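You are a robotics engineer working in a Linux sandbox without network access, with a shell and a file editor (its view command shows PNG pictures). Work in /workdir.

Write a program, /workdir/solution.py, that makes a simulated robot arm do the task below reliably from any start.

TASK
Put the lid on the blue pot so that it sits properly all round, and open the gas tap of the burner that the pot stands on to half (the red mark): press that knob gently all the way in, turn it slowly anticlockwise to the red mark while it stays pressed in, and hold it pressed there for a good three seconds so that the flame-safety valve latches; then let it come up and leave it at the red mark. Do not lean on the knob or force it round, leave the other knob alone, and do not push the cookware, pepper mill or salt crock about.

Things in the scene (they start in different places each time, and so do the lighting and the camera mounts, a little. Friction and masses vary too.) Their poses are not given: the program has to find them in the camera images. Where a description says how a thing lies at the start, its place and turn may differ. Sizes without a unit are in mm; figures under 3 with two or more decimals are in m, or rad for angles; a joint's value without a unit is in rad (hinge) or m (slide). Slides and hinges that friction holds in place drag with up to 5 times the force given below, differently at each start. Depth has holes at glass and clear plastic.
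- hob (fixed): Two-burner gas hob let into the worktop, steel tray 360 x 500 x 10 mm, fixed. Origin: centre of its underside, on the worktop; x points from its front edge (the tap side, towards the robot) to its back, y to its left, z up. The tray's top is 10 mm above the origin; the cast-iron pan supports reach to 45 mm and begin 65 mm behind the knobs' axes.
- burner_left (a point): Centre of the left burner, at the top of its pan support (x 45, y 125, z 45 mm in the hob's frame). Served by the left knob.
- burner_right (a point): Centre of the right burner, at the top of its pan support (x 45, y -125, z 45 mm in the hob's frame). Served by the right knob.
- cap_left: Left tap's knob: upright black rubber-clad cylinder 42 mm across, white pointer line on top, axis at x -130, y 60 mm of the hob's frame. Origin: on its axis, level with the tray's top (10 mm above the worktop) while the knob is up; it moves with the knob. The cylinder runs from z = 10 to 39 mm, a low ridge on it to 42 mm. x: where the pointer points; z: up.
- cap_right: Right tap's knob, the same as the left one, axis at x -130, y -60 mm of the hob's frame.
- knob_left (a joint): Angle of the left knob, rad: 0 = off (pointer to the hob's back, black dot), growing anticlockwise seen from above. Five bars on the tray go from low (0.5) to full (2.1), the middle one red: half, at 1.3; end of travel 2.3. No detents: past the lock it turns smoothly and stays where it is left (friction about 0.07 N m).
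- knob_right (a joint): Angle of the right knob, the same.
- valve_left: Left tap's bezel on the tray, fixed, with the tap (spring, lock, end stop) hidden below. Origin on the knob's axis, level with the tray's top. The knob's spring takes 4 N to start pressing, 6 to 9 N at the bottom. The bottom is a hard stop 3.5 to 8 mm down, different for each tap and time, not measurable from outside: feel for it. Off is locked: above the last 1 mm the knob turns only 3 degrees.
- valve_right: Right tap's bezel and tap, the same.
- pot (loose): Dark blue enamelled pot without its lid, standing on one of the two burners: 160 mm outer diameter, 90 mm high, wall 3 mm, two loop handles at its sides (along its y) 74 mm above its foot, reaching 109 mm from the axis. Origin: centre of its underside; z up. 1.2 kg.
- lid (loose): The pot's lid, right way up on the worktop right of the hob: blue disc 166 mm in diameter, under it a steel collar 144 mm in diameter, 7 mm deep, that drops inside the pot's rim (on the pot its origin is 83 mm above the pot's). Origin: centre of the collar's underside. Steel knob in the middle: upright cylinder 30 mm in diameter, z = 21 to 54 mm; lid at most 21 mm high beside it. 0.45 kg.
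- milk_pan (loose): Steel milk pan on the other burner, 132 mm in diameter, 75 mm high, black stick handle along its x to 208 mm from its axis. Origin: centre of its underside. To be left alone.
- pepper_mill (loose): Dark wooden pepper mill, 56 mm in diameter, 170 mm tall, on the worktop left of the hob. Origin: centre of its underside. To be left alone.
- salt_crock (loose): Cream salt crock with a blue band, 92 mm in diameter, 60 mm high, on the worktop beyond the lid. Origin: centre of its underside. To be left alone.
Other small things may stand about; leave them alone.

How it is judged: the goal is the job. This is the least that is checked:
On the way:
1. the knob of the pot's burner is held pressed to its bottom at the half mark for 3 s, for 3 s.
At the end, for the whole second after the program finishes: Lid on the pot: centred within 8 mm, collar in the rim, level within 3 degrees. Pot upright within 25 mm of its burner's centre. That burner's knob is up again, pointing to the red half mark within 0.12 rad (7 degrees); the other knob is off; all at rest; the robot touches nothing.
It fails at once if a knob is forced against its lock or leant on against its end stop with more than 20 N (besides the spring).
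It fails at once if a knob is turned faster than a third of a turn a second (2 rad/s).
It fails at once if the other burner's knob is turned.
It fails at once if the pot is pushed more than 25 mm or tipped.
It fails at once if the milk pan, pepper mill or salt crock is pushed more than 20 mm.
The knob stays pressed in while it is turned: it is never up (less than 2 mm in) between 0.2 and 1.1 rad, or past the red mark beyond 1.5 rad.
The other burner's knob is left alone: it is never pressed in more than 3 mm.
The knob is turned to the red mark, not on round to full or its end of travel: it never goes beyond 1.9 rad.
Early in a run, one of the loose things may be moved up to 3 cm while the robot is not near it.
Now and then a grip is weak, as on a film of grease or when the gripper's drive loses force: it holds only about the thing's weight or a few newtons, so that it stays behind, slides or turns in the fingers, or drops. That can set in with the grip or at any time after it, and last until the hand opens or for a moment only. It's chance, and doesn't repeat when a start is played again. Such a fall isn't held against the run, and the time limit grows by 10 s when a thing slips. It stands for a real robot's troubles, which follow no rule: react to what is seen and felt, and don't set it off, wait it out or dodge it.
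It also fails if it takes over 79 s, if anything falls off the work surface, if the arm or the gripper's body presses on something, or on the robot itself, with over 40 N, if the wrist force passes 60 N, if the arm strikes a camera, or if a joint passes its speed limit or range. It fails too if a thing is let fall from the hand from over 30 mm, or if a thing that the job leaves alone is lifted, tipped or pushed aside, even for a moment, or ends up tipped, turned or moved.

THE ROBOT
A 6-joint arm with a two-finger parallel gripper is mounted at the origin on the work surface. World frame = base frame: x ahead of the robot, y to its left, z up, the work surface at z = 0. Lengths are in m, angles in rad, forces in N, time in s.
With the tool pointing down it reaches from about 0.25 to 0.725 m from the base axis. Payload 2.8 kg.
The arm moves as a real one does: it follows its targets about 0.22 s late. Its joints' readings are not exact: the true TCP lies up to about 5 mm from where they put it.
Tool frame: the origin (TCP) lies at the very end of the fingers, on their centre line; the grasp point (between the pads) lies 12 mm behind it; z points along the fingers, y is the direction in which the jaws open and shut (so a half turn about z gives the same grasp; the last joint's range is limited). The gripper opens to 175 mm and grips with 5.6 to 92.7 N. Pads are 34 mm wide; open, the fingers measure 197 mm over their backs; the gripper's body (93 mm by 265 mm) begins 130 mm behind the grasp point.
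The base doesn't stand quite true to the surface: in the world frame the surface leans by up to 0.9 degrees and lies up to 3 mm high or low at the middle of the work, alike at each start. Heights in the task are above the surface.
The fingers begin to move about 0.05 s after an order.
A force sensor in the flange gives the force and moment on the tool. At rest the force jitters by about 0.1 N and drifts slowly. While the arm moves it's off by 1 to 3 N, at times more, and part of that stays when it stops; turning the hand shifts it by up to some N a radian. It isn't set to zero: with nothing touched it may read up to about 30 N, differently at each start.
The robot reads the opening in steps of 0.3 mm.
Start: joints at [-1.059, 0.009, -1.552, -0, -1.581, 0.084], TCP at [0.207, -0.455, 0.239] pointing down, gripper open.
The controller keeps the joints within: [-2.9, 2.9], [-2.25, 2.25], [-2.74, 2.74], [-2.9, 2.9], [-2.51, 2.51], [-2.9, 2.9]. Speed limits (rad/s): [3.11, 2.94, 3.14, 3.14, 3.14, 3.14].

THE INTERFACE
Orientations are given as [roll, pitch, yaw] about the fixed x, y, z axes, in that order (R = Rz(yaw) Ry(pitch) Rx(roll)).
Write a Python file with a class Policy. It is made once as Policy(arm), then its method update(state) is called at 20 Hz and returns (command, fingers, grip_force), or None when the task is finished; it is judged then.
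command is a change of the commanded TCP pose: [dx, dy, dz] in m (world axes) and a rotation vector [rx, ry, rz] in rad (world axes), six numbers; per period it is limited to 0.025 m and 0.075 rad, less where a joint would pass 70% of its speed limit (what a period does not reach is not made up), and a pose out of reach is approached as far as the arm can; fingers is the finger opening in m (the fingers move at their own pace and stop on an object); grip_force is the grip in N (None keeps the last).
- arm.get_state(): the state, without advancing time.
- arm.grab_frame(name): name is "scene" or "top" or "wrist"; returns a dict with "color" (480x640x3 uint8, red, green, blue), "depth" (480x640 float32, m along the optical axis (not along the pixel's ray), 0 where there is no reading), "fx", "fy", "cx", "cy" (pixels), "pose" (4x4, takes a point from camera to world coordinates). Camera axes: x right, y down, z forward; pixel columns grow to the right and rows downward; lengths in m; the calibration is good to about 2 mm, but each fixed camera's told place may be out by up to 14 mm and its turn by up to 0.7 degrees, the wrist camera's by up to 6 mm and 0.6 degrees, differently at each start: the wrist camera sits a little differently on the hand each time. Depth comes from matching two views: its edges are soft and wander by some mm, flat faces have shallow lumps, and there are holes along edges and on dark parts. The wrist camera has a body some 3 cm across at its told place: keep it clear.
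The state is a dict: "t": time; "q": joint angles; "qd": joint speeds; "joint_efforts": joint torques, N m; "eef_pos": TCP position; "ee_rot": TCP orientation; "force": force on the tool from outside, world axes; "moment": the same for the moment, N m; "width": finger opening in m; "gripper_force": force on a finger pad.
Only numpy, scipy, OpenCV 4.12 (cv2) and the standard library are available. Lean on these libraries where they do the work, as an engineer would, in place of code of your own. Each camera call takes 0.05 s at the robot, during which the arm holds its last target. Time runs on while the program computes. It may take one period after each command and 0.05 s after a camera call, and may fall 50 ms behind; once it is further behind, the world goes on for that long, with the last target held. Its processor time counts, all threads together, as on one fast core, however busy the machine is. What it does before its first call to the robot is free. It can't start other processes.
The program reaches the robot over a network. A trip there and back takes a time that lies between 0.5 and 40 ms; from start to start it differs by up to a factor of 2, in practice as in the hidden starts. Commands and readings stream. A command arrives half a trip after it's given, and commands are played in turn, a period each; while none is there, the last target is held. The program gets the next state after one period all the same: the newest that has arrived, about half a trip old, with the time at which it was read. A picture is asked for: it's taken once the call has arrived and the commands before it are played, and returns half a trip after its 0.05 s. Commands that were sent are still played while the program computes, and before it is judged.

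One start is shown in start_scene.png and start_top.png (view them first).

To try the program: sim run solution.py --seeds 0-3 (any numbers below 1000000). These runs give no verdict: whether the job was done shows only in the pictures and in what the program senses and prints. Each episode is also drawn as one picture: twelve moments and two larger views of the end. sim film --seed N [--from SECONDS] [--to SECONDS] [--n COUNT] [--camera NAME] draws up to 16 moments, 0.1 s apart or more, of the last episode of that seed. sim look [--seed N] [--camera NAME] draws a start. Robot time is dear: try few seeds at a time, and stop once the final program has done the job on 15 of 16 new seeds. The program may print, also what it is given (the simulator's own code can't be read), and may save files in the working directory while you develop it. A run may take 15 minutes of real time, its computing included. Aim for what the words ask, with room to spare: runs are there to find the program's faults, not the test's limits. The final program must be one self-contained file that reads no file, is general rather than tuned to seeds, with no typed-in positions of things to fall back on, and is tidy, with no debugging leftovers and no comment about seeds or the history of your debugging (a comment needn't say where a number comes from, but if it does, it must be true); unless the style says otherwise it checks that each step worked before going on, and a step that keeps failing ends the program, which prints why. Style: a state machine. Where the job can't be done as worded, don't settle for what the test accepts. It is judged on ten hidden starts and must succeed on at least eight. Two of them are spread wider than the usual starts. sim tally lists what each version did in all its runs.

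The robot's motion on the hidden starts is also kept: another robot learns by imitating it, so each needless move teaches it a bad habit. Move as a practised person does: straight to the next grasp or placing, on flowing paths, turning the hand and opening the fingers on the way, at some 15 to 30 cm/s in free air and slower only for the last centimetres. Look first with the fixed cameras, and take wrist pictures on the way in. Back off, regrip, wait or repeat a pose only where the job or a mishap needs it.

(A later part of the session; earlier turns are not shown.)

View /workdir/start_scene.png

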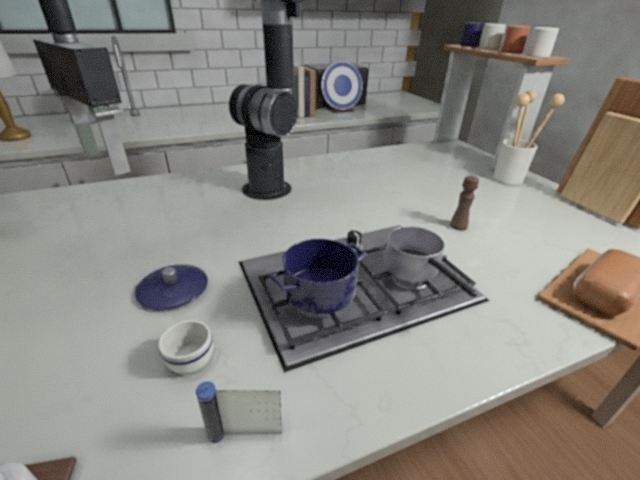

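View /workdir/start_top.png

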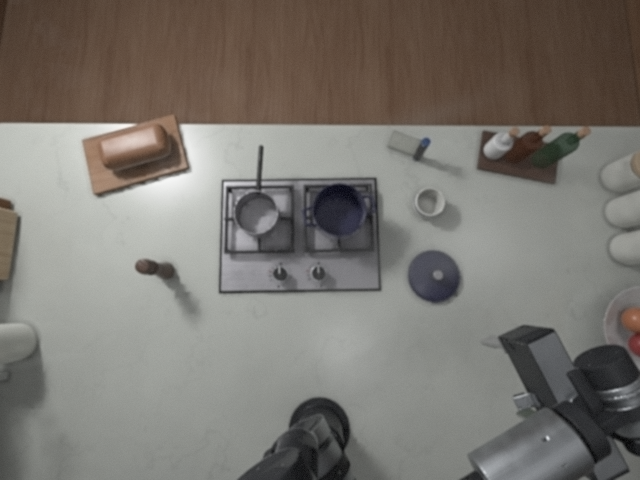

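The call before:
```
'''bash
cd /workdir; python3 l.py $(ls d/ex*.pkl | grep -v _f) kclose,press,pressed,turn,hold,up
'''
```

```text
23.19 kclose  cmd [488.75 152.87  32.68] err [ 0.22 -0.05  0.59] yaw -0.707 -0.707 F [-0.91 -0.58  0.18] M [-0.06 -0.03  0.38] w 75.1 g 0.0
23.29 kclose  cmd [488.75 152.87  32.68] err [ 0.13 -0.06  0.46] yaw -0.707 -0.707 F [-0.97 -0.78  0.29] M [-0.06 -0.02  0.39] w 75.1 g 0.0
23.34 kclose  cmd [488.75 152.87  32.68] err [ 0.09 -0.06  0.4 ] yaw -0.707 -0.707 F [-1.01 -0.67  0.28] M [-0.06 -0.03  0.39] w 69.5 g 0.0
23.39 kclose  cmd [488.75 152.87  32.68] err [ 0.07 -0.07  0.37] yaw -0.707 -0.707 F [-0.87 -0.81  0.53] M [-0.05 -0.02  0.38] w 59.5 g 0.0
23.44 kclose  cmd [488.75 152.87  32.68] err [ 0.06 -0.05  0.37] yaw -0.707 -0.707 F [-0.77 -1.02  0.18] M [-0.05 -0.02  0.39] w 47.5 g 0.0
23.49 kclose  cmd [488.75 152.87  32.68] err [ 0.06 -0.07  0.35] yaw -0.707 -0.707 F [-1.06 -1.17  0.44] M [-0.04 -0.02  0.39] w 41.1 g 30.0
23.54 kclose  cmd [488.75 152.87  32.68] err [ 0.05 -0.05  0.34] yaw -0.707 -0.707 F [-0.98 -0.99  0.43] M [-0.05 -0.01  0.38] w 41.1 g 30.0
23.59 kclose  cmd [488.75 152.87  32.68] err [ 0.06 -0.07  0.33] yaw -0.707 -0.707 F [-1.05 -0.89  0.66] M [-0.06 -0.01  0.38] w 41.1 g 30.0
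23.64 kclose  cmd [488.75 152.87  32.68] err [ 0.06 -0.06  0.34] yaw -0.707 -0.707 F [-0.62 -1.07  0.77] M [-0.05 -0.01  0.39] w 41.1 g 30.0
23.69 kclose  cmd [488.75 152.87  32.68] err [ 0.05 -0.06  0.34] yaw -0.707 -0.707 F [-0.81 -0.88  0.91] M [-0.05 -0.01  0.38] w 41.1 g 30.0
23.74 kclose  cmd [488.75 152.87  32.68] err [ 0.05 -0.07  0.33] yaw -0.707 -0.707 F [-0.89 -0.91  0.77] M [-0.05 -0.02  0.39] w 41.1 g 30.0
23.79 kclose  cmd [488.75 152.87  32.68] err [ 0.06 -0.07  0.34] yaw -0.707 -0.707 F [-0.96 -1.02  1.1 ] M [-0.05 -0.02  0.39] w 41.1 g 30.0
23.84 kclose  cmd [488.75 152.87  32.68] err [ 0.07 -0.05  0.34] yaw -0.707 -0.707 F [-1.13 -0.97  1.06] M [-0.05 -0.02  0.39] w 41.1 g 30.0
23.89 kclose  cmd [488.75 152.87  32.68] err [ 0.04 -0.06  0.32] yaw -0.707 -0.707 F [-1.14 -0.92  1.32] M [-0.05 -0.02  0.39] w 41.1 g 30.0
23.94 kclose  cmd [488.75 152.87  32.68] err [ 0.05 -0.06  0.32] yaw -0.707 -0.707 F [-0.95 -1.04  1.15] M [-0.05 -0.02  0.39] w 41.1 g 30.0
23.99 kclose  cmd [488.75 152.87  32.68] err [ 0.04 -0.06  0.34] yaw -0.707 -0.707 F [-0.76 -0.99  1.09] M [-0.04 -0.02  0.38] w 41.1 g 30.0
24.04 kclose  cmd [488.75 152.87  32.68] err [ 0.05 -0.07  0.32] yaw -0.707 -0.707 F [-0.77 -0.68  1.32] M [-0.05 -0.01  0.39] w 41.1 g 30.0
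24.09 kclose  cmd [488.75 152.87  32.68] err [ 0.05 -0.06  0.32] yaw -0.707 -0.707 F [-0.96 -0.8   1.27] M [-0.04 -0.02  0.38] w 41.1 g 30.0
24.14 kclose  cmd [488.75 152.87  32.68] err [ 0.05 -0.06  0.32] yaw -0.707 -0.707 F [-0.99 -0.91  1.27] M [-0.05 -0.02  0.38] w 41.1 g 30.0
24.19 kclose  cmd [488.75 152.87  32.68] err [ 0.07 -0.06  0.33] yaw -0.707 -0.707 F [-0.88 -0.97  1.18] M [-0.04 -0.02  0.38] w 41.1 g 30.0
24.24 kclose  cmd [488.75 152.87  32.68] err [ 0.06 -0.05  0.32] yaw -0.707 -0.707 F [-0.89 -1.2   1.42] M [-0.05 -0.02  0.38] w 41.1 g 30.0
24.29 kclose  cmd [488.75 152.87  32.68] err [ 0.05 -0.06  0.33] yaw -0.707 -0.707 F [-0.94 -0.89  1.43] M [-0.05 -0.01  0.38] w 41.1 g 30.0
24.34 kclose  cmd [488.75 152.87  32.68] err [ 0.03 -0.05  0.31] yaw -0.707 -0.707 F [-0.91 -0.7   1.58] M [-0.05 -0.03  0.38] w 41.1 g 30.0
24.39 kclose  cmd [488.75 152.87  32.68] err [ 0.06 -0.06  0.31] yaw -0.707 -0.707 F [-0.84 -0.85  1.54] M [-0.04 -0.02  0.38] w 41.1 g 30.0
24.44 kclose  cmd [488.75 152.87  32.68] err [ 0.05 -0.06  0.33] yaw -0.707 -0.707 F [-1.02 -1.08  1.36] M [-0.04 -0.02  0.38] w 41.1 g 30.0
24.49 press   cmd [488.75 152.87  32.53] err [ 0.05 -0.06  0.48] yaw -0.707 -0.707 F [-1.17 -0.95  1.72] M [-0.04 -0.02  0.39] w 41.1 g 30.0
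24.59 press   cmd [488.75 152.87  32.38] err [ 0.06 -0.07  0.62] yaw -0.707 -0.707 F [-1.04 -1.1   1.41] M [-0.04 -0.02  0.39] w 41.1 g 30.0
24.64 press   cmd [488.75 152.87  32.23] err [ 0.04 -0.06  0.75] yaw -0.707 -0.707 F [-1.18 -1.06  1.6 ] M [-0.04 -0.02  0.38] w 41.1 g 30.0
24.69 press   cmd [488.75 152.87  32.08] err [ 0.06 -0.06  0.92] yaw -0.707 -0.707 F [-1.06 -0.89  2.26] M [-0.03 -0.03  0.38] w 41.1 g 30.0
24.74 press   cmd [488.75 152.87  31.93] err [ 0.07 -0.06  1.05] yaw -0.707 -0.707 F [-1.02 -0.89  3.07] M [-0.06  0.06  0.39] w 41.1 g 30.0
24.79 press   cmd [488.75 152.87  31.78] err [ 0.06 -0.06  1.19] yaw -0.707 -0.707 F [-1.35 -1.28  4.35] M [-0.11  0.13  0.38] w 41.1 g 30.0
24.84 press   cmd [488.75 152.87  31.63] err [ 0.05 -0.06  1.25] yaw -0.707 -0.707 F [-1.48 -1.51  4.56] M [-0.14  0.17  0.38] w 41.1 g 30.0
24.89 press   cmd [488.75 152.87  31.48] err [ 0.05 -0.06  1.24] yaw -0.707 -0.707 F [-1.28 -1.04  4.84] M [-0.11  0.13  0.38] w 41.1 g 30.0
24.94 press   cmd [488.75 152.87  31.33] err [ 0.07 -0.08  1.2 ] yaw -0.707 -0.707 F [-1.08 -1.17  4.74] M [-0.1   0.12  0.39] w 41.1 g 30.0
24.99 press   cmd [488.75 152.87  31.18] err [ 0.07 -0.07  1.18] yaw -0.707 -0.707 F [-1.29 -1.2   4.67] M [-0.1   0.11  0.39] w 41.1 g 30.0
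25.04 press   cmd [488.75 152.87  31.03] err [ 0.06 -0.07  1.15] yaw -0.707 -0.707 F [-1.54 -1.    4.87] M [-0.07  0.1   0.38] w 41.1 g 30.0
25.09 press   cmd [488.75 152.87  30.88] err [ 0.06 -0.05  1.13] yaw -0.707 -0.707 F [-0.97 -1.11  4.84] M [-0.09  0.09  0.38] w 41.1 g 30.0
25.14 press   cmd [488.75 152.87  30.73] err [ 0.07 -0.06  1.14] yaw -0.707 -0.707 F [-1.09 -1.22  5.17] M [-0.08  0.09  0.37] w 41.1 g 30.0
25.19 press   cmd [488.75 152.87  30.58] err [ 0.09 -0.04  1.15] yaw -0.707 -0.707 F [-1.   -1.12  5.33] M [-0.08  0.08  0.37] w 41.1 g 30.0
25.24 press   cmd [488.75 152.87  30.43] err [ 0.06 -0.05  1.11] yaw -0.707 -0.707 F [-1.18 -1.06  4.98] M [-0.07  0.1   0.38] w 41.1 g 30.0
25.29 press   cmd [488.75 152.87  30.28] err [ 0.06 -0.07  1.1 ] yaw -0.707 -0.707 F [-1.53 -0.94  4.99] M [-0.06  0.09  0.38] w 41.1 g 30.0
25.34 press   cmd [488.75 152.87  30.13] err [ 0.08 -0.06  1.13] yaw -0.707 -0.707 F [-1.32 -0.88  5.24] M [-0.06  0.1   0.38] w 41.1 g 30.0
25.39 press   cmd [488.75 152.87  29.98] err [ 0.07 -0.05  1.12] yaw -0.707 -0.707 F [-1.54 -0.57  5.36] M [-0.05  0.1   0.39] w 41.1 g 30.0
25.44 press   cmd [488.75 152.87  29.83] err [ 0.09 -0.04  1.14] yaw -0.707 -0.707 F [-1.23 -0.89  5.36] M [-0.05  0.1   0.38] w 41.1 g 30.0
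25.49 press   cmd [488.75 152.87  29.68] err [ 0.08 -0.05  1.13] yaw -0.707 -0.707 F [-1.17 -0.85  5.65] M [-0.06  0.1   0.39] w 41.1 g 30.0
25.54 press   cmd [488.75 152.87  29.53] err [ 0.09 -0.06  1.14] yaw -0.707 -0.707 F [-1.64 -0.8   5.87] M [-0.06  0.11  0.38] w 41.1 g 30.0
25.59 press   cmd [488.75 152.87  29.38] err [ 0.1  -0.05  1.17] yaw -0.707 -0.707 F [-1.73 -0.95  5.74] M [-0.05  0.13  0.39] w 41.1 g 30.0
25.64 press   cmd [488.75 152.87  29.23] err [ 0.07 -0.07  1.15] yaw -0.707 -0.707 F [-1.11 -0.9   5.95] M [-0.05  0.13  0.38] w 41.1 g 30.0
25.69 press   cmd [488.75 152.87  29.08] err [ 0.09 -0.06  1.18] yaw -0.707 -0.707 F [-1.28 -0.55  6.08] M [-0.04  0.13  0.38] w 41.1 g 30.0
25.74 press   cmd [488.75 152.87  28.93] err [ 0.07 -0.04  1.17] yaw -0.707 -0.707 F [-1.72 -0.87  6.34] M [-0.05  0.15  0.39] w 41.1 g 30.0
25.79 press   cmd [488.75 152.87  28.78] err [ 0.08 -0.06  1.18] yaw -0.707 -0.707 F [-1.41 -1.09  6.32] M [-0.05  0.15  0.39] w 41.1 g 30.0
25.84 press   cmd [488.75 152.87  28.63] err [ 0.09 -0.06  1.19] yaw -0.707 -0.707 F [-1.21 -0.88  6.37] M [-0.05  0.16  0.39] w 41.1 g 30.0
25.89 press   cmd [488.75 152.87  28.48] err [ 0.09 -0.05  1.2 ] yaw -0.707 -0.707 F [-1.7  -0.87  6.3 ] M [-0.05  0.16  0.39] w 41.1 g 30.0
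25.94 press   cmd [488.75 152.87  28.33] err [ 0.07 -0.07  1.19] yaw -0.707 -0.707 F [-1.57 -1.05  6.45] M [-0.05  0.16  0.38] w 41.1 g 30.0
25.99 press   cmd [488.75 152.87  28.18] err [ 0.08 -0.05  1.21] yaw -0.707 -0.707 F [-1.51 -0.94  6.51] M [-0.06  0.16  0.38] w 41.1 g 30.0
26.04 press   cmd [488.75 152.87  28.03] err [ 0.1  -0.04  1.23] yaw -0.707 -0.707 F [-1.63 -0.78  6.64] M [-0.06  0.16  0.38] w 41.1 g 30.0
26.09 press   cmd [488.75 152.87  27.88] err [ 0.09 -0.04  1.24] yaw -0.707 -0.707 F [-1.87 -0.87  6.55] M [-0.05  0.17  0.38] w 41.1 g 30.0
26.14 press   cmd [488.75 152.87  27.73] err [ 0.09 -0.06  1.23] yaw -0.707 -0.707 F [-1.63 -0.85  6.78] M [-0.06  0.17  0.38] w 41.1 g 30.0
26.19 press   cmd [488.75 152.87  27.58] err [ 0.11 -0.04  1.26] yaw -0.707 -0.707 F [-1.7  -0.91  6.98] M [-0.06  0.18  0.38] w 41.1 g 30.0
26.24 press   cmd [488.75 152.87  27.43] err [ 0.11 -0.05  1.26] yaw -0.707 -0.707 F [-1.49 -0.67  6.52] M [-0.06  0.18  0.38] w 41.1 g 30.0
26.29 press   cmd [488.75 152.87  27.28] err [ 0.11 -0.04  1.27] yaw -0.707 -0.707 F [-1.76 -0.83  6.7 ] M [-0.06  0.19  0.38] w 41.1 g 30.0
26.34 press   cmd [488.75 152.87  27.13] err [ 0.11 -0.04  1.28] yaw -0.707 -0.707 F [-1.54 -0.82  7.08] M [-0.06  0.19  0.37] w 41.1 g 30.0
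26.39 press   cmd [488.75 152.87  26.98] err [ 0.11 -0.03  1.28] yaw -0.707 -0.707 F [-1.49 -0.91  7.11] M [-0.06  0.19  0.37] w 41.1 g 30.0
26.44 press   cmd [488.75 152.87  26.83] err [ 0.12 -0.05  1.3 ] yaw -0.707 -0.707 F [-1.46 -0.83  6.75] M [-0.07  0.2   0.37] w 41.1 g 30.0
26.49 press   cmd [488.75 152.87  26.68] err [ 0.12 -0.04  1.3 ] yaw -0.707 -0.707 F [-1.25 -0.72  6.89] M [-0.06  0.21  0.37] w 41.1 g 30.0
26.54 press   cmd [488.75 152.87  26.53] err [ 0.12 -0.07  1.3 ] yaw -0.707 -0.707 F [-1.4  -0.78  7.33] M [-0.05  0.21  0.38] w 41.1 g 30.0
26.59 press   cmd [488.75 152.87  26.38] err [ 0.12 -0.05  1.32] yaw -0.707 -0.707 F [-1.58 -0.65  7.26] M [-0.05  0.22  0.38] w 41.1 g 30.0
26.64 press   cmd [488.75 152.87  26.23] err [ 0.1  -0.04  1.32] yaw -0.707 -0.707 F [-1.59 -0.59  7.14] M [-0.06  0.23  0.38] w 41.1 g 30.0
26.69 press   cmd [488.75 152.87  26.08] err [ 0.11 -0.04  1.33] yaw -0.707 -0.707 F [-1.7  -0.8   7.23] M [-0.06  0.23  0.38] w 41.1 g 30.0
26.74 press   cmd [488.75 152.87  25.93] err [ 0.13 -0.02  1.34] yaw -0.707 -0.707 F [-1.65 -0.94  7.67] M [-0.05  0.24  0.38] w 41.1 g 30.0
26.79 press   cmd [488.75 152.87  25.78] err [ 0.11 -0.04  1.35] yaw -0.707 -0.707 F [-2.25 -0.58  7.89] M [-0.05  0.26  0.39] w 41.1 g 30.0
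26.84 press   cmd [488.75 152.87  25.63] err [ 0.12 -0.03  1.35] yaw -0.707 -0.707 F [-1.72 -0.73  7.86] M [-0.05  0.26  0.39] w 41.1 g 30.0
26.89 press   cmd [488.75 152.87  25.48] err [ 0.13 -0.05  1.35] yaw -0.707 -0.707 F [-2.03 -0.52  8.13] M [-0.05  0.26  0.39] w 41.1 g 30.0
26.94 press   cmd [488.75 152.87  25.33] err [ 0.13 -0.04  1.37] yaw -0.707 -0.707 F [-1.94 -0.71  7.68] M [-0.05  0.27  0.38] w 41.1 g 30.0
26.99 press   cmd [488.75 152.87  25.18] err [ 0.12 -0.03  1.37] yaw -0.707 -0.707 F [-1.76 -0.68  7.9 ] M [-0.06  0.26  0.38] w 41.1 g 30.0
27.04 press   cmd [488.75 152.87  25.03] err [ 0.12 -0.03  1.39] yaw -0.707 -0.707 F [-1.84 -0.86  7.87] M [-0.07  0.28  0.39] w 41.1 g 30.0
27.09 press   cmd [488.75 152.87  24.88] err [ 0.14 -0.04  1.39] yaw -0.707 -0.707 F [-1.63 -0.68  8.  ] M [-0.07  0.27  0.38] w 41.1 g 30.0
27.14 press   cmd [488.75 152.87  24.73] err [ 0.13 -0.04  1.4 ] yaw -0.707 -0.707 F [-1.55 -0.64  8.14] M [-0.07  0.28  0.37] w 41.1 g 30.0
27.19 press   cmd [488.75 152.87  24.58] err [ 0.14 -0.03  1.4 ] yaw -0.707 -0.707 F [-1.87 -0.62  8.12] M [-0.07  0.28  0.38] w 41.1 g 30.0
27.24 press   cmd [488.75 152.87  24.43] err [ 0.15 -0.02  1.43] yaw -0.707 -0.707 F [-1.88 -0.93  8.38] M [-0.07  0.3   0.39] w 41.1 g 30.0
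27.29 press   cmd [488.75 152.87  24.28] err [ 0.15 -0.02  1.44] yaw -0.707 -0.707 F [-1.88 -1.01  8.59] M [-0.08  0.31  0.39] w 41.1 g 30.0
27.34 press   cmd [488.75 152.87  24.13] err [ 0.14 -0.03  1.44] yaw -0.707 -0.707 F [-2.09 -0.67  8.56] M [-0.08  0.3   0.38] w 41.1 g 30.0
27.39 press   cmd [488.75 152.87  23.98] err [ 0.14 -0.03  1.49] yaw -0.707 -0.707 F [-2.56 -0.88 11.32] M [-0.11  0.42  0.39] w 41.1 g 30.0
27.44 press   cmd [488.75 152.87  23.83] err [ 0.16 -0.01  1.64] yaw -0.707 -0.707 F [-2.92 -1.3  12.08] M [-0.16  0.51  0.39] w 41.1 g 30.0
27.49 press   cmd [488.75 152.87  23.68] err [ 0.15 -0.04  1.75] yaw -0.707 -0.707 F [-3.07 -1.21 13.29] M [-0.21  0.59  0.39] w 41.1 g 30.0
27.54 pressed cmd [488.75 152.87  23.68] err [ 0.16 -0.03  1.73] yaw -0.707 -0.707 F [-3.3  -1.34 14.59] M [-0.26  0.68  0.39] w 41.1 g 30.0
27.59 pressed cmd [488.75 152.87  23.68] err [ 0.18 -0.04  1.71] yaw -0.707 -0.707 F [-3.54 -1.59 15.62] M [-0.31  0.77  0.39] w 41.1 g 30.0
27.64 pressed cmd [488.75 152.87  23.68] err [ 0.19 -0.01  1.71] yaw -0.707 -0.707 F [-4.17 -1.51 16.91] M [-0.34  0.85  0.39] w 41.1 g 30.0
27.69 pressed cmd [488.75 152.87  23.68] err [ 0.23 -0.03  1.7 ] yaw -0.707 -0.707 F [-4.15 -1.38 17.55] M [-0.22  0.96  0.38] w 41.1 g 30.0
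27.74 pressed cmd [488.75 152.87  23.68] err [ 0.21 -0.06  1.68] yaw -0.707 -0.707 F [-4.39 -1.51 17.96] M [-0.25  1.    0.39] w 41.1 g 30.0
27.79 pressed cmd [488.75 152.87  23.68] err [ 0.22 -0.04  1.68] yaw -0.707 -0.707 F [-4.66 -1.25 18.19] M [-0.26  1.02  0.38] w 41.1 g 30.0
27.84 pressed cmd [488.75 152.87  23.68] err [ 0.22 -0.05  1.65] yaw -0.707 -0.707 F [-4.58 -1.28 18.18] M [-0.27  1.03  0.38] w 41.1 g 30.0
27.89 pressed cmd [488.75 152.87  23.68] err [ 0.22 -0.06  1.67] yaw -0.707 -0.707 F [-4.61 -1.17 18.46] M [-0.27  1.04  0.39] w 41.1 g 30.0
27.94 pressed cmd [488.75 152.87  23.68] err [ 0.24 -0.05  1.68] yaw -0.707 -0.707 F [-4.64 -1.5  18.24] M [-0.28  1.06  0.38] w 41.1 g 30.0
27.99 pressed cmd [488.75 152.87  23.68] err [ 0.22 -0.04  1.66] yaw -0.707 -0.706 F [-4.6  -1.68 18.3 ] M [-0.28  1.05  0.39] w 41.1 g 30.0
28.04 pressed cmd [488.75 152.87  23.68] err [ 0.22 -0.06  1.66] yaw -0.707 -0.707 F [-4.75 -1.57 18.53] M [-0.28  1.06  0.38] w 41.1 g 30.0
28.09 pressed cmd [488.75 152.87  23.68] err [ 0.21 -0.04  1.65] yaw -0.707 -0.707 F [-4.47 -1.32 18.57] M [-0.28  1.06  0.38] w 41.1 g 30.0
28.14 pressed cmd [488.75 152.87  23.68] err [ 0.22 -0.03  1.66] yaw -0.707 -0.707 F [-4.89 -1.35 18.47] M [-0.29  1.06  0.39] w 41.1 g 30.0
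28.19 pressed cmd [488.75 152.87  23.68] err [ 0.23 -0.05  1.67] yaw -0.707 -0.707 F [-4.73 -1.31 18.57] M [-0.28  1.06  0.39] w 41.1 g 30.0
28.24 pressed cmd [488.75 152.87  23.68] err [ 0.21 -0.06  1.65] yaw -0.707 -0.707 F [-4.87 -1.52 18.83] M [-0.28  1.06  0.39] w 41.1 g 30.0
28.29 turn    cmd [488.75 152.87  23.68] err [ 0.22 -0.04  1.66] yaw -0.682 -0.707 F [-4.62 -1.69 18.36] M [-0.27  1.05  0.39] w 41.1 g 30.0
28.39 turn    cmd [488.75 152.87  23.68] err [ 0.21 -0.05  1.65] yaw -0.657 -0.707 F [-4.45 -1.15 18.3 ] M [-0.28  1.06  0.39] w 41.1 g 30.0
28.44 turn    cmd [488.75 152.87  23.68] err [ 0.22 -0.04  1.65] yaw -0.632 -0.706 F [-4.57 -1.61 18.57] M [-0.28  1.05  0.36] w 41.1 g 30.0
28.49 turn    cmd [488.75 152.87  23.68] err [ 0.23 -0.04  1.66] yaw -0.607 -0.700 F [-4.58 -0.99 18.25] M [-0.25  1.    0.17] w 41.1 g 30.0
28.54 turn    cmd [488.75 152.87  23.68] err [ 0.21 -0.05  1.63] yaw -0.582 -0.689 F [-4.38 -1.07 18.48] M [-0.24  0.97  0.17] w 41.1 g 30.0
28.59 turn    cmd [488.75 152.87  23.68] err [ 0.23 -0.05  1.67] yaw -0.557 -0.672 F [-4.56 -1.1  18.1 ] M [-0.19  0.95  0.18] w 41.1 g 30.0
28.64 turn    cmd [488.75 152.87  23.68] err [ 0.24 -0.04  1.66] yaw -0.532 -0.653 F [-5.36 -1.34 18.43] M [-0.28  1.04  0.2 ] w 41.1 g 30.0
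< truncated lines 108-115 >
....84] M [-0.29  0.98  0.39] w 41.1 g 30.0
29.09 turn    cmd [488.75 152.87  23.68] err [ 0.28 -0.01  1.66] yaw -0.307 -0.438 F [-4.71 -2.14 17.41] M [-0.27  0.96  0.42] w 41.1 g 30.0
29.14 turn    cmd [488.75 152.87  23.68] err [ 0.29 -0.03  1.67] yaw -0.282 -0.413 F [-5.01 -2.3  17.87] M [-0.27  0.93  0.45] w 41.1 g 30.0
29.19 turn    cmd [488.75 152.87  23.68] err [ 0.28 -0.01  1.65] yaw -0.257 -0.388 F [-5.35 -2.17 18.33] M [-0.24  0.9   0.46] w 41.1 g 30.0
29.24 turn    cmd [488.75 152.87  23.68] err [ 0.28 -0.01  1.67] yaw -0.232 -0.363 F [-4.82 -1.02 18.19] M [-0.22  0.87  0.48] w 41.1 g 30.0
29.29 turn    cmd [488.75 152.87  23.68] err [0.29 0.   1.67] yaw -0.207 -0.338 F [-4.84 -1.65 17.92] M [-0.21  0.86  0.51] w 41.1 g 30.0
29.34 turn    cmd [488.75 152.87  23.68] err [ 0.29 -0.01  1.64] yaw -0.182 -0.313 F [-5.6  -2.39 18.61] M [-0.3   0.98  0.56] w 41.1 g 30.0
29.39 turn    cmd [488.75 152.87  23.68] err [ 0.29 -0.01  1.64] yaw -0.157 -0.288 F [-5.61 -2.52 17.98] M [-0.28  0.94  0.57] w 41.1 g 30.0
29.44 turn    cmd [488.75 152.87  23.68] err [ 0.32 -0.01  1.66] yaw -0.132 -0.263 F [-5.47 -1.8  18.2 ] M [-0.25  0.92  0.59] w 41.1 g 30.0
29.49 turn    cmd [488.75 152.87  23.68] err [ 0.3  -0.    1.66] yaw -0.107 -0.238 F [-5.33 -1.95 18.58] M [-0.25  0.9   0.63] w 41.1 g 30.0
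29.54 turn    cmd [488.75 152.87  23.68] err [0.31 0.01 1.66] yaw -0.082 -0.213 F [-4.55 -2.52 17.67] M [-0.23  0.89  0.65] w 41.1 g 30.0
29.59 turn    cmd [488.75 152.87  23.68] err [ 0.31 -0.01  1.65] yaw -0.057 -0.188 F [-4.63 -2.61 18.7 ] M [-0.21  0.87  0.67] w 41.1 g 30.0
29.64 turn    cmd [488.75 152.87  23.68] err [0.33 0.01 1.67] yaw -0.032 -0.163 F [-5.25 -1.98 18.14] M [-0.19  0.84  0.7 ] w 41.1 g 30.0
29.69 turn    cmd [488.75 152.87  23.68] err [0.31 0.   1.65] yaw -0.007 -0.138 F [-5.61 -2.22 17.97] M [-0.22  0.91  0.72] w 41.1 g 30.0
29.74 turn    cmd [488.75 152.87  23.68] err [0.35 0.02 1.68] yaw 0.018 -0.113 F [-6.17 -2.2  17.95] M [-0.25  0.95  0.76] w 41.1 g 30.0
29.79 turn    cmd [488.75 152.87  23.68] err [0.33 0.01 1.66] yaw 0.043 -0.088 F [-5.66 -2.02 18.11] M [-0.22  0.91  0.77] w 41.1 g 30.0
29.84 turn    cmd [488.75 152.87  23.68] err [0.34 0.02 1.65] yaw 0.068 -0.063 F [-5.64 -2.84 18.68] M [-0.2   0.91  0.8 ] w 41.1 g 30.0
29.89 turn    cmd [488.75 152.87  23.68] err [0.33 0.   1.66] yaw 0.093 -0.038 F [-5.61 -2.78 18.33] M [-0.2   0.87  0.82] w 41.1 g 30.0
29.94 turn    cmd [488.75 152.87  23.68] err [0.34 0.02 1.67] yaw 0.118 -0.013 F [-5.13 -2.61 18.81] M [-0.17  0.87  0.84] w 41.1 g 30.0
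29.99 turn    cmd [488.75 152.87  23.68] err [0.34 0.02 1.66] yaw 0.143 0.012 F [-4.7  -2.21 18.77] M [-0.14  0.84  0.87] w 41.1 g 30.0
30.04 turn    cmd [488.75 152.87  23.68] err [0.33 0.01 1.65] yaw 0.168 0.037 F [-4.87 -2.66 18.01] M [-0.12  0.82  0.88] w 41.1 g 30.0
30.09 turn    cmd [488.75 152.87  23.68] err [0.34 0.02 1.67] yaw 0.193 0.062 F [-5.08 -1.57 18.57] M [-0.1   0.81  0.91] w 41.1 g 30.0
30.14 turn    cmd [488.75 152.87  23.68] err [0.38 0.03 1.67] yaw 0.218 0.087 F [-5.49 -2.89 18.12] M [-0.17  0.91  0.94] w 41.1 g 30.0
30.19 turn    cmd [488.75 152.87  23.68] err [0.39 0.04 1.69] yaw 0.243 0.112 F [-5.29 -2.2  18.27] M [-0.16  0.89  0.96] w 41.1 g 30.0
30.24 turn    cmd [488.75 152.87  23.68] err [0.38 0.04 1.66] yaw 0.268 0.137 F [-5.23 -2.2  18.51] M [-0.11  0.88  0.97] w 41.1 g 30.0
30.29 turn    cmd [488.75 152.87  23.68] err [0.36 0.04 1.65] yaw 0.293 0.162 F [-5.25 -2.2  18.74] M [-0.09  0.86  1.  ] w 41.1 g 30.0
30.34 turn    cmd [488.75 152.87  23.68] err [0.37 0.03 1.66] yaw 0.318 0.187 F [-5.38 -2.25 18.42] M [-0.07  0.86  1.02] w 41.1 g 30.0
30.39 turn    cmd [488.75 152.87  23.68] err [0.36 0.03 1.65] yaw 0.343 0.212 F [-5.72 -1.85 18.54] M [-0.05  0.84  1.05] w 41.1 g 30.0
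30.44 turn    cmd [488.75 152.87  23.68] err [0.39 0.03 1.67] yaw 0.368 0.237 F [-5.34 -2.71 18.87] M [-0.04  0.83  1.06] w 41.1 g 30.0
30.49 turn    cmd [488.75 152.87  23.68] err [0.39 0.05 1.66] yaw 0.393 0.262 F [-5.22 -2.76 18.29] M [-0.01  0.81  1.08] w 41.1 g 30.0
30.54 turn    cmd [488.75 152.87  23.68] err [0.37 0.02 1.66] yaw 0.418 0.287 F [-4.81 -2.14 18.42] M [0.01 0.8  1.1 ] w 41.1 g 30.0
30.59 turn    cmd [488.75 152.87  23.68] err [0.37 0.03 1.66] yaw 0.443 0.312 F [-5.   -2.03 19.04] M [0.03 0.79 1.12] w 41.1 g 30.0
30.64 turn    cmd [488.75 152.87  23.68] err [0.37 0.05 1.65] yaw 0.468 0.337 F [-4.86 -2.19 18.78] M [0.04 0.79 1.14] w 41.1 g 30.0
30.69 turn    cmd [488.75 152.87  23.68] err [0.41 0.04 1.68] yaw 0.493 0.362 F [-5.45 -2.16 18.71] M [0.02 0.91 1.17] w 41.1 g 30.0
30.74 turn    cmd [488.75 152.87  23.68] err [0.39 0.06 1.65] yaw 0.518 0.387 F [-4.86 -2.32 18.42] M [0.05 0.9  1.18] w 41.1 g 30.0
30.79 turn    cmd [488.75 152.87  23.68] err [0.41 0.08 1.67] yaw 0.543 0.412 F [-5.27 -2.67 18.44] M [0.06 0.89 1.21] w 41.1 g 30.0
30.84 turn    cmd [488.75 152.87  23.68] err [0.42 0.07 1.68] yaw 0.568 0.437 F [-5.27 -2.95 18.42] M [0.09 0.87 1.22] w 41.1 g 30.0
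30.89 turn    cmd [488.75 152.87  23.68] err [0.42 0.07 1.67] yaw 0.593 0.462 F [-5.35 -2.91 18.54] M [0.1  0.85 1.23] w 41.1 g 30.0
30.94 hold    cmd [488.75 152.87  23.68] err [0.39 0.07 1.65] yaw 0.593 0.487 F [-5.34 -2.91 17.92] M [-0.03  0.77  1.25] w 41.1 g 30.0
30.99 hold    cmd [488.75 152.87  23.68] err [0.41 0.1  1.68] yaw 0.593 0.512 F [-5.25 -4.26 18.25] M [-0.28  0.67  1.27] w 41.1 g 30.0
31.04 hold    cmd [488.75 152.87  23.68] err [0.37 0.08 1.65] yaw 0.593 0.535 F [-4.81 -4.05 18.28] M [-0.25  0.67  1.29] w 41.1 g 30.0
31.09 hold    cmd [488.75 152.87  23.68] err [0.41 0.11 1.67] yaw 0.593 0.554 F [-4.98 -3.95 18.21] M [-0.26  0.67  1.32] w 41.1 g 30.0
31.14 hold    cmd [488.75 152.87  23.68] err [0.38 0.09 1.65] yaw 0.593 0.567 F [-4.91 -3.74 18.56] M [-0.24  0.65  1.32] w 41.1 g 30.0
31.19 hold    cmd [488.75 152.87  23.68] err [0.4  0.11 1.67] yaw 0.593 0.576 F [-4.86 -4.33 18.16] M [-0.22  0.66  1.32] w 41.1 g 30.0
31.24 hold    cmd [488.75 152.87  23.68] err [0.39 0.1  1.66] yaw 0.593 0.581 F [-4.69 -4.67 18.36] M [-0.22  0.67  1.33] w 41.1 g 30.0
31.29 hold    cmd [488.75 152.87  23.68] err [0.39 0.1  1.67] yaw 0.593 0.585 F [-4.84 -4.27 18.56] M [-0.23  0.67  1.34] w 41.1 g 30.0
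31.34 hold    cmd [488.75 152.87  23.68] err [0.37 0.11 1.64] yaw 0.593 0.587 F [-4.54 -4.2  18.39] M [-0.22  0.66  1.34] w 41.1 g 30.0
31.39 hold    cmd [488.75 152.87  23.68] err [0.4  0.11 1.67] yaw 0.593 0.589 F [-4.7  -4.06 18.34] M [-0.22  0.65  1.34] w 41.1 g 30.0
31.44 hold    cmd [488.75 152.87  23.68] err [0.41 0.11 1.66] yaw 0.593 0.590 F [-4.43 -4.14 18.28] M [-0.22  0.66  1.34] w 41.1 g 30.0
31.49 hold    cmd [488.75 152.87  23.68] err [0.38 0.1  1.65] yaw 0.593 0.590 F [-4.71 -4.09 17.93] M [-0.23  0.64  1.34] w 41.1 g 30.0
31.54 hold    cmd [488.75 152.87  23.68] err [0.41 0.11 1.67] yaw 0.593 0.591 F [-4.7  -4.07 18.26] M [-0.22  0.65  1.34] w 41.1 g 30.0
31.59 hold    cmd [488.75 152.87  23.68] err [0.39 0.12 1.66] yaw 0.593 0.591 F [-4.82 -4.16 18.07] M [-0.23  0.65  1.35] w 41.1 g 30.0
31.64 hold    cmd [488.75 152.87  23.68] err [0.37 0.11 1.64] yaw 0.593 0.591 F [-4.54 -4.33 18.19] M [-0.22  0.65  1.34] w 41.1 g 30.0
31.69 hold    cmd [488.75 152.87  23.68] err [0.41 0.12 1.67] yaw 0.593 0.591 F [-4.79 -4.28 18.27] M [-0.23  0.65  1.34] w 41.1 g 30.0
31.74 hold    cmd [488.75 152.87  23.68] err [0.4  0.12 1.67] yaw 0.593 0.591 F [-4.83 -4.27 18.17] M [-0.22  0.66  1.34] w 41.1 g 30.0
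31.79 hold    cmd [488.75 152.87  23.68] err [0.42 0.11 1.67] yaw 0.593 0.591 F [-4.88 -4.23 17.87] M [-0.23  0.66  1.34] w 41.1 g 30.0
31.84 hold    cmd [488.75 152.87  23.68] err [0.39 0.1  1.66] yaw 0.593 0.591 F [-4.72 -4.2  18.24] M [-0.22  0.65  1.34] w 41.1 g 30.0
31.89 hold    cmd [488.75 152.87  23.68] err [0.39 0.1  1.66] yaw 0.593 0.591 F [-4.66 -4.38 17.97] M [-0.23  0.65  1.34] w 41.1 g 30.0
31.94 up      cmd [488.75 152.87  24.38] err [0.37 0.12 0.95] yaw 0.593 0.591 F [-4.74 -4.43 18.16] M [-0.22  0.65  1.35] w 41.1 g 30.0
32.04 up      cmd [488.75 152.87  25.33] err [0.39 0.1  0.01] yaw 0.593 0.591 F [-4.69 -4.1  18.14] M [-0.22  0.65  1.34] w 41.1 g 30.0
32.09 up      cmd [488.75 152.87  26.28] err [ 0.42  0.11 -0.91] yaw 0.593 0.591 F [-4.83 -4.3  18.07] M [-0.23  0.65  1.34] w 41.1 g 30.0
32.14 up      cmd [488.75 152.87  27.23] err [ 0.38  0.11 -1.9 ] yaw 0.593 0.591 F [-4.63 -4.17 18.12] M [-0.22  0.66  1.35] w 41.1 g 30.0
32.19 up      cmd [488.75 152.87  28.18] err [ 0.38  0.11 -2.85] yaw 0.593 0.591 F [-4.62 -4.21 18.09] M [-0.22  0.66  1.34] w 41.1 g 30.0
32.24 up      cmd [488.75 152.87  29.13] err [ 0.4   0.12 -3.78] yaw 0.593 0.591 F [-4.69 -4.14 18.29] M [-0.23  0.66  1.34] w 41.1 g 30.0
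32.29 up      cmd [488.75 152.87  30.08] err [ 0.4   0.13 -4.73] yaw 0.593 0.591 F [-4.75 -4.25 18.19] M [-0.23  0.65  1.35] w 41.1 g 30.0
32.34 up      cmd [488.75 152.87  31.03] err [ 0.36  0.1  -5.7 ] yaw 0.593 0.591 F [-3.62 -3.93 17.9 ] M [-0.17  0.43  1.34] w 41.1 g 30.0
32.39 up      cmd [488.75 152.87  31.98] err [ 0.3   0.06 -6.57] yaw 0.593 0.591 F [-1.72 -3.78 13.69] M [-0.06 -0.17  1.34] w 41.1 g 30.0
32.44 up      cmd [488.75 152.87  32.68] err [ 0.21  0.04 -7.1 ] yaw 0.593 0.591 F [-0.   -2.93  8.19] M [ 0.   -0.67  1.37] w 41.1 g 30.0
32.49 up      cmd [488.75 152.87  32.68] err [ 0.18  0.02 -6.68] yaw 0.593 0.591 F [ 0.61 -3.13  8.11] M [ 0.05 -0.84  1.37] w 41.1 g 30.0
32.54 up      cmd [488.75 152.87  32.68] err [ 0.18  0.02 -5.94] yaw 0.593 0.591 F [ 0.74 -3.09  7.73] M [ 0.03 -0.89  1.36] w 41.1 g 30.0
32.59 up      cmd [488.75 152.87  32.68] err [ 0.15  0.   -5.12] yaw 0.593 0.591 F [ 0.78 -3.18  7.3 ] M [-0.   -0.85  1.36] w 41.1 g 30.0
32.64 up      cmd [488.75 152.87  32.68] err [ 0.16  0.01 -4.42] yaw 0.593 0.591 F [ 0.48 -3.24  6.51] M [-0.02 -0.83  1.36] w 41.1 g 30.0
32.69 up      cmd [488.75 152.87  32.68] err [ 0.15  0.   -3.96] yaw 0.593 0.591 F [ 0.49 -3.32  6.53] M [-0.02 -0.86  1.35] w 41.1 g 30.0
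32.74 up      cmd [488.75 152.87  32.68] err [ 0.15 -0.01 -3.69] yaw 0.593 0.591 F [ 0.72 -3.04  6.1 ] M [-0.02 -0.89  1.36] w 41.1 g 30.0
32.79 up      cmd [488.75 152.87  32.68] err [ 0.13 -0.01 -3.55] yaw 0.593 0.591 F [ 0.93 -3.18  5.73] M [-0.02 -0.91  1.36] w 41.1 g 30.0
32.84 up      cmd [488.75 152.87  32.68] err [ 0.14  0.01 -3.46] yaw 0.593 0.591 F [ 0.95 -2.96  5.7 ] M [-0.01 -0.94  1.36] w 41.1 g 30.0
32.89 up      cmd [488.75 152.87  32.68] err [ 0.15  0.01 -3.39] yaw 0.593 0.591 F [ 0.76 -3.4   5.71] M [-0.02 -0.95  1.36] w 41.1 g 30.0
32.94 up      cmd [488.75 152.87  32.68] err [ 0.15 -0.01 -3.38] yaw 0.593 0.591 F [ 1.07 -3.18  5.64] M [-0.03 -0.96  1.36] w 41.1 g 30.0
32.99 up      cmd [488.75 152.87  32.68] err [-0.63 -0.27 -3.45] yaw 0.593 0.592 F [-1.8  -3.17  0.63] M [-0.07 -0.12  1.57] w 46.7 g 0.0
33.04 up      cmd [488.75 152.87  32.68] err [-1.19 -0.5  -3.45] yaw 0.593 0.592 F [-0.93 -4.57 -0.24] M [-0.18 -0.18  1.58] w 56.7 g 0.0
33.09 up      cmd [488.75 152.87  32.68] err [-1.51 -0.64 -3.33] yaw 0.593 0.593 F [-1.21 -4.15 -0.06] M [-0.14 -0.19  1.57] w 65.3 g 0.0
33.14 up      cmd [488.75 152.87  32.68] err [-1.57 -0.67 -2.96] yaw 0.593 0.593 F [-1.29 -4.51 -0.2 ] M [-0.16 -0.19  1.58] w 68.4 g 0.0
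33.19 up      cmd [488.75 152.87  32.68] err [-1.39 -0.58 -2.41] yaw 0.593 0.593 F [-0.92 -4.43 -0.45] M [-0.16 -0.2   1.57] w 69.5 g 0.0
33.24 up      cmd [488.75 152.87  32.68] err [-1.03 -0.45 -1.76] yaw 0.593 0.593 F [-1.24 -3.91 -0.01] M [-0.15 -0.2   1.57] w 69.8 g 0.0
33.29 up      cmd [488.75 152.87  32.68] err [-0.66 -0.29 -1.15] yaw 0.593 0.593 F [-1.17 -4.18  0.17] M [-0.14 -0.19  1.56] w 70.1 g 0.0
33.34 up      cmd [488.75 152.87  32.68] err [-0.42 -0.21 -0.72] yaw 0.593 0.593 F [-1.33 -3.93 -0.48] M [-0.14 -0.19  1.56] w 70.1 g 0.0
33.39 up      cmd [488.75 152.87  33.57] err [-0.27 -0.13 -1.31] yaw 0.593 0.593 F [-1.67 -4.3  -0.16] M [-0.14 -0.17  1.57] w 70.1 g 0.0
33.50 up      cmd [488.75 152.87  36.26] err [-0.14 -0.09 -3.66] yaw 0.593 0.593 F [-1.5  -4.21 -0.56] M [-0.15 -0.19  1.57] w 70.1 g 0.0
33.55 up      cmd [488.75 152.87  40.72] err [-0.13 -0.07 -8.02] yaw 0.593 0.593 F [-1.69 -4.44 -0.51] M [-0.16 -0.18  1.58] w 70.1 g 0.0
33.60 up      cmd [488.75 152.87  46.98] err [ -0.2   -0.1  -14.03] yaw 0.593 0.593 F [-1.14 -4.03 -0.66] M [-0.15 -0.17  1.57] w 70.1 g 0.0
33.65 up      cmd [488.75 152.87  55.02] err [ -0.38  -0.17 -21.3 ] yaw 0.593 0.594 F [-1.36 -4.76 -1.02] M [-0.16 -0.17  1.58] w 70.1 g 0.0
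33.70 up      cmd [488.75 152.87  64.86] err [ -0.58  -0.26 -29.4 ] yaw 0.593 0.594 F [-0.85 -4.27 -1.21] M [-0.16 -0.18  1.57] w 70.1 g 0.0
33.75 up      cmd [488.75 152.87  76.34] err [ -0.73  -0.33 -37.82] yaw 0.593 0.594 F [-1.51 -4.84 -1.41] M [-0.16 -0.18  1.57] w 70.1 g 0.0
33.80 up      cmd [488.75 152.87  87.82] err [ -0.75  -0.32 -44.61] yaw 0.593 0.594 F [-2.29 -6.05 -1.36] M [-0.16 -0.16  1.58] w 70.1 g 0.0
33.85 up      cmd [488.75 152.87  97.66] err [ -0.63  -0.29 -48.04] yaw 0.593 0.594 F [-1.94 -4.04 -1.89] M [-0.15 -0.19  1.56] w 70.1 g 0.0
33.90 up      cmd [488.75 152.87 105.7 ] err [ -0.44  -0.2  -48.05] yaw 0.593 0.594 F [-1.42 -4.89 -1.77] M [-0.15 -0.18  1.57] w 70.1 g 0.0
33.95 up      cmd [488.75 152.87 111.95] err [ -0.08  -0.05 -44.96] yaw 0.593 0.594 F [-1.25 -4.77 -0.03] M [-0.13 -0.17  1.56] w 70.1 g 0.0
34.00 up      cmd [488.75 152.87 116.42] err [  0.37   0.13 -39.47] yaw 0.593 0.594 F [-1.84 -4.69  1.15] M [-0.15 -0.16  1.57] w 70.1 g 0.0
34.05 up      cmd [488.75 152.87 119.1 ] err [  0.79   0.29 -32.38] yaw 0.593 0.594 F [-1.4  -4.81  2.03] M [-0.16 -0.17  1.56] w 70.1 g 0.0
34.10 up      cmd [488.75 152.87 120.  ] err [  1.15   0.43 -24.31] yaw 0.593 0.594 F [-1.67 -3.22  0.59] M [-0.14 -0.2   1.55] w 70.1 g 0.0
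34.15 up      cmd [488.75 152.87 120.  ] err [  1.34   0.51 -16.63] yaw 0.593 0.594 F [-1.72 -3.74  1.64] M [-0.16 -0.17  1.57] w 70.1 g 0.0
34.20 up      cmd [488.75 152.87 120.  ] err [  1.37   0.54 -10.59] yaw 0.593 0.594 F [-1.36 -3.84  1.61] M [-0.16 -0.18  1.56] w 70.1 g 0.0
34.25 up      cmd [488.75 152.87 120.  ] err [ 1.24  0.48 -6.31] yaw 0.593 0.594 F [-0.74 -3.73  1.58] M [-0.15 -0.18  1.56] w 70.1 g 0.0
34.30 up      cmd [488.75 152.87 120.  ] err [ 0.92  0.34 -3.68] yaw 0.593 0.594 F [-1.32 -3.97  0.95] M [-0.15 -0.17  1.57] w 70.1 g 0.0
34.35 up      cmd [488.75 152.87 120.  ] err [ 0.54  0.2  -2.27] yaw 0.593 0.594 F [-1.47 -3.99  0.49] M [-0.15 -0.18  1.57] w 70.1 g 0.0
34.40 up      cmd [488.75 152.87 120.  ] err [ 0.13  0.04 -1.6 ] yaw 0.593 0.594 F [-1.73 -4.1  -0.3 ] M [-0.16 -0.17  1.57] w 70.1 g 0.0
34.45 up      cmd [488.75 152.87 120.  ] err [-0.13 -0.08 -1.23] yaw 0.593 0.594 F [-1.48 -4.18 -0.38] M [-0.16 -0.18  1.57] w 70.1 g 0.0
34.50 up      cmd [488.75 152.87 120.  ] err [-0.3  -0.13 -0.97] yaw 0.593 0.594 F [-1.44 -3.96 -0.24] M [-0.16 -0.19  1.57] w 70.1 g 0.0
34.55 up      cmd [488.75 152.87 120.  ] err [-0.34 -0.15 -0.77] yaw 0.593 0.594 F [-1.38 -3.94 -0.12] M [-0.16 -0.18  1.57] w 70.1 g 0.0
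```

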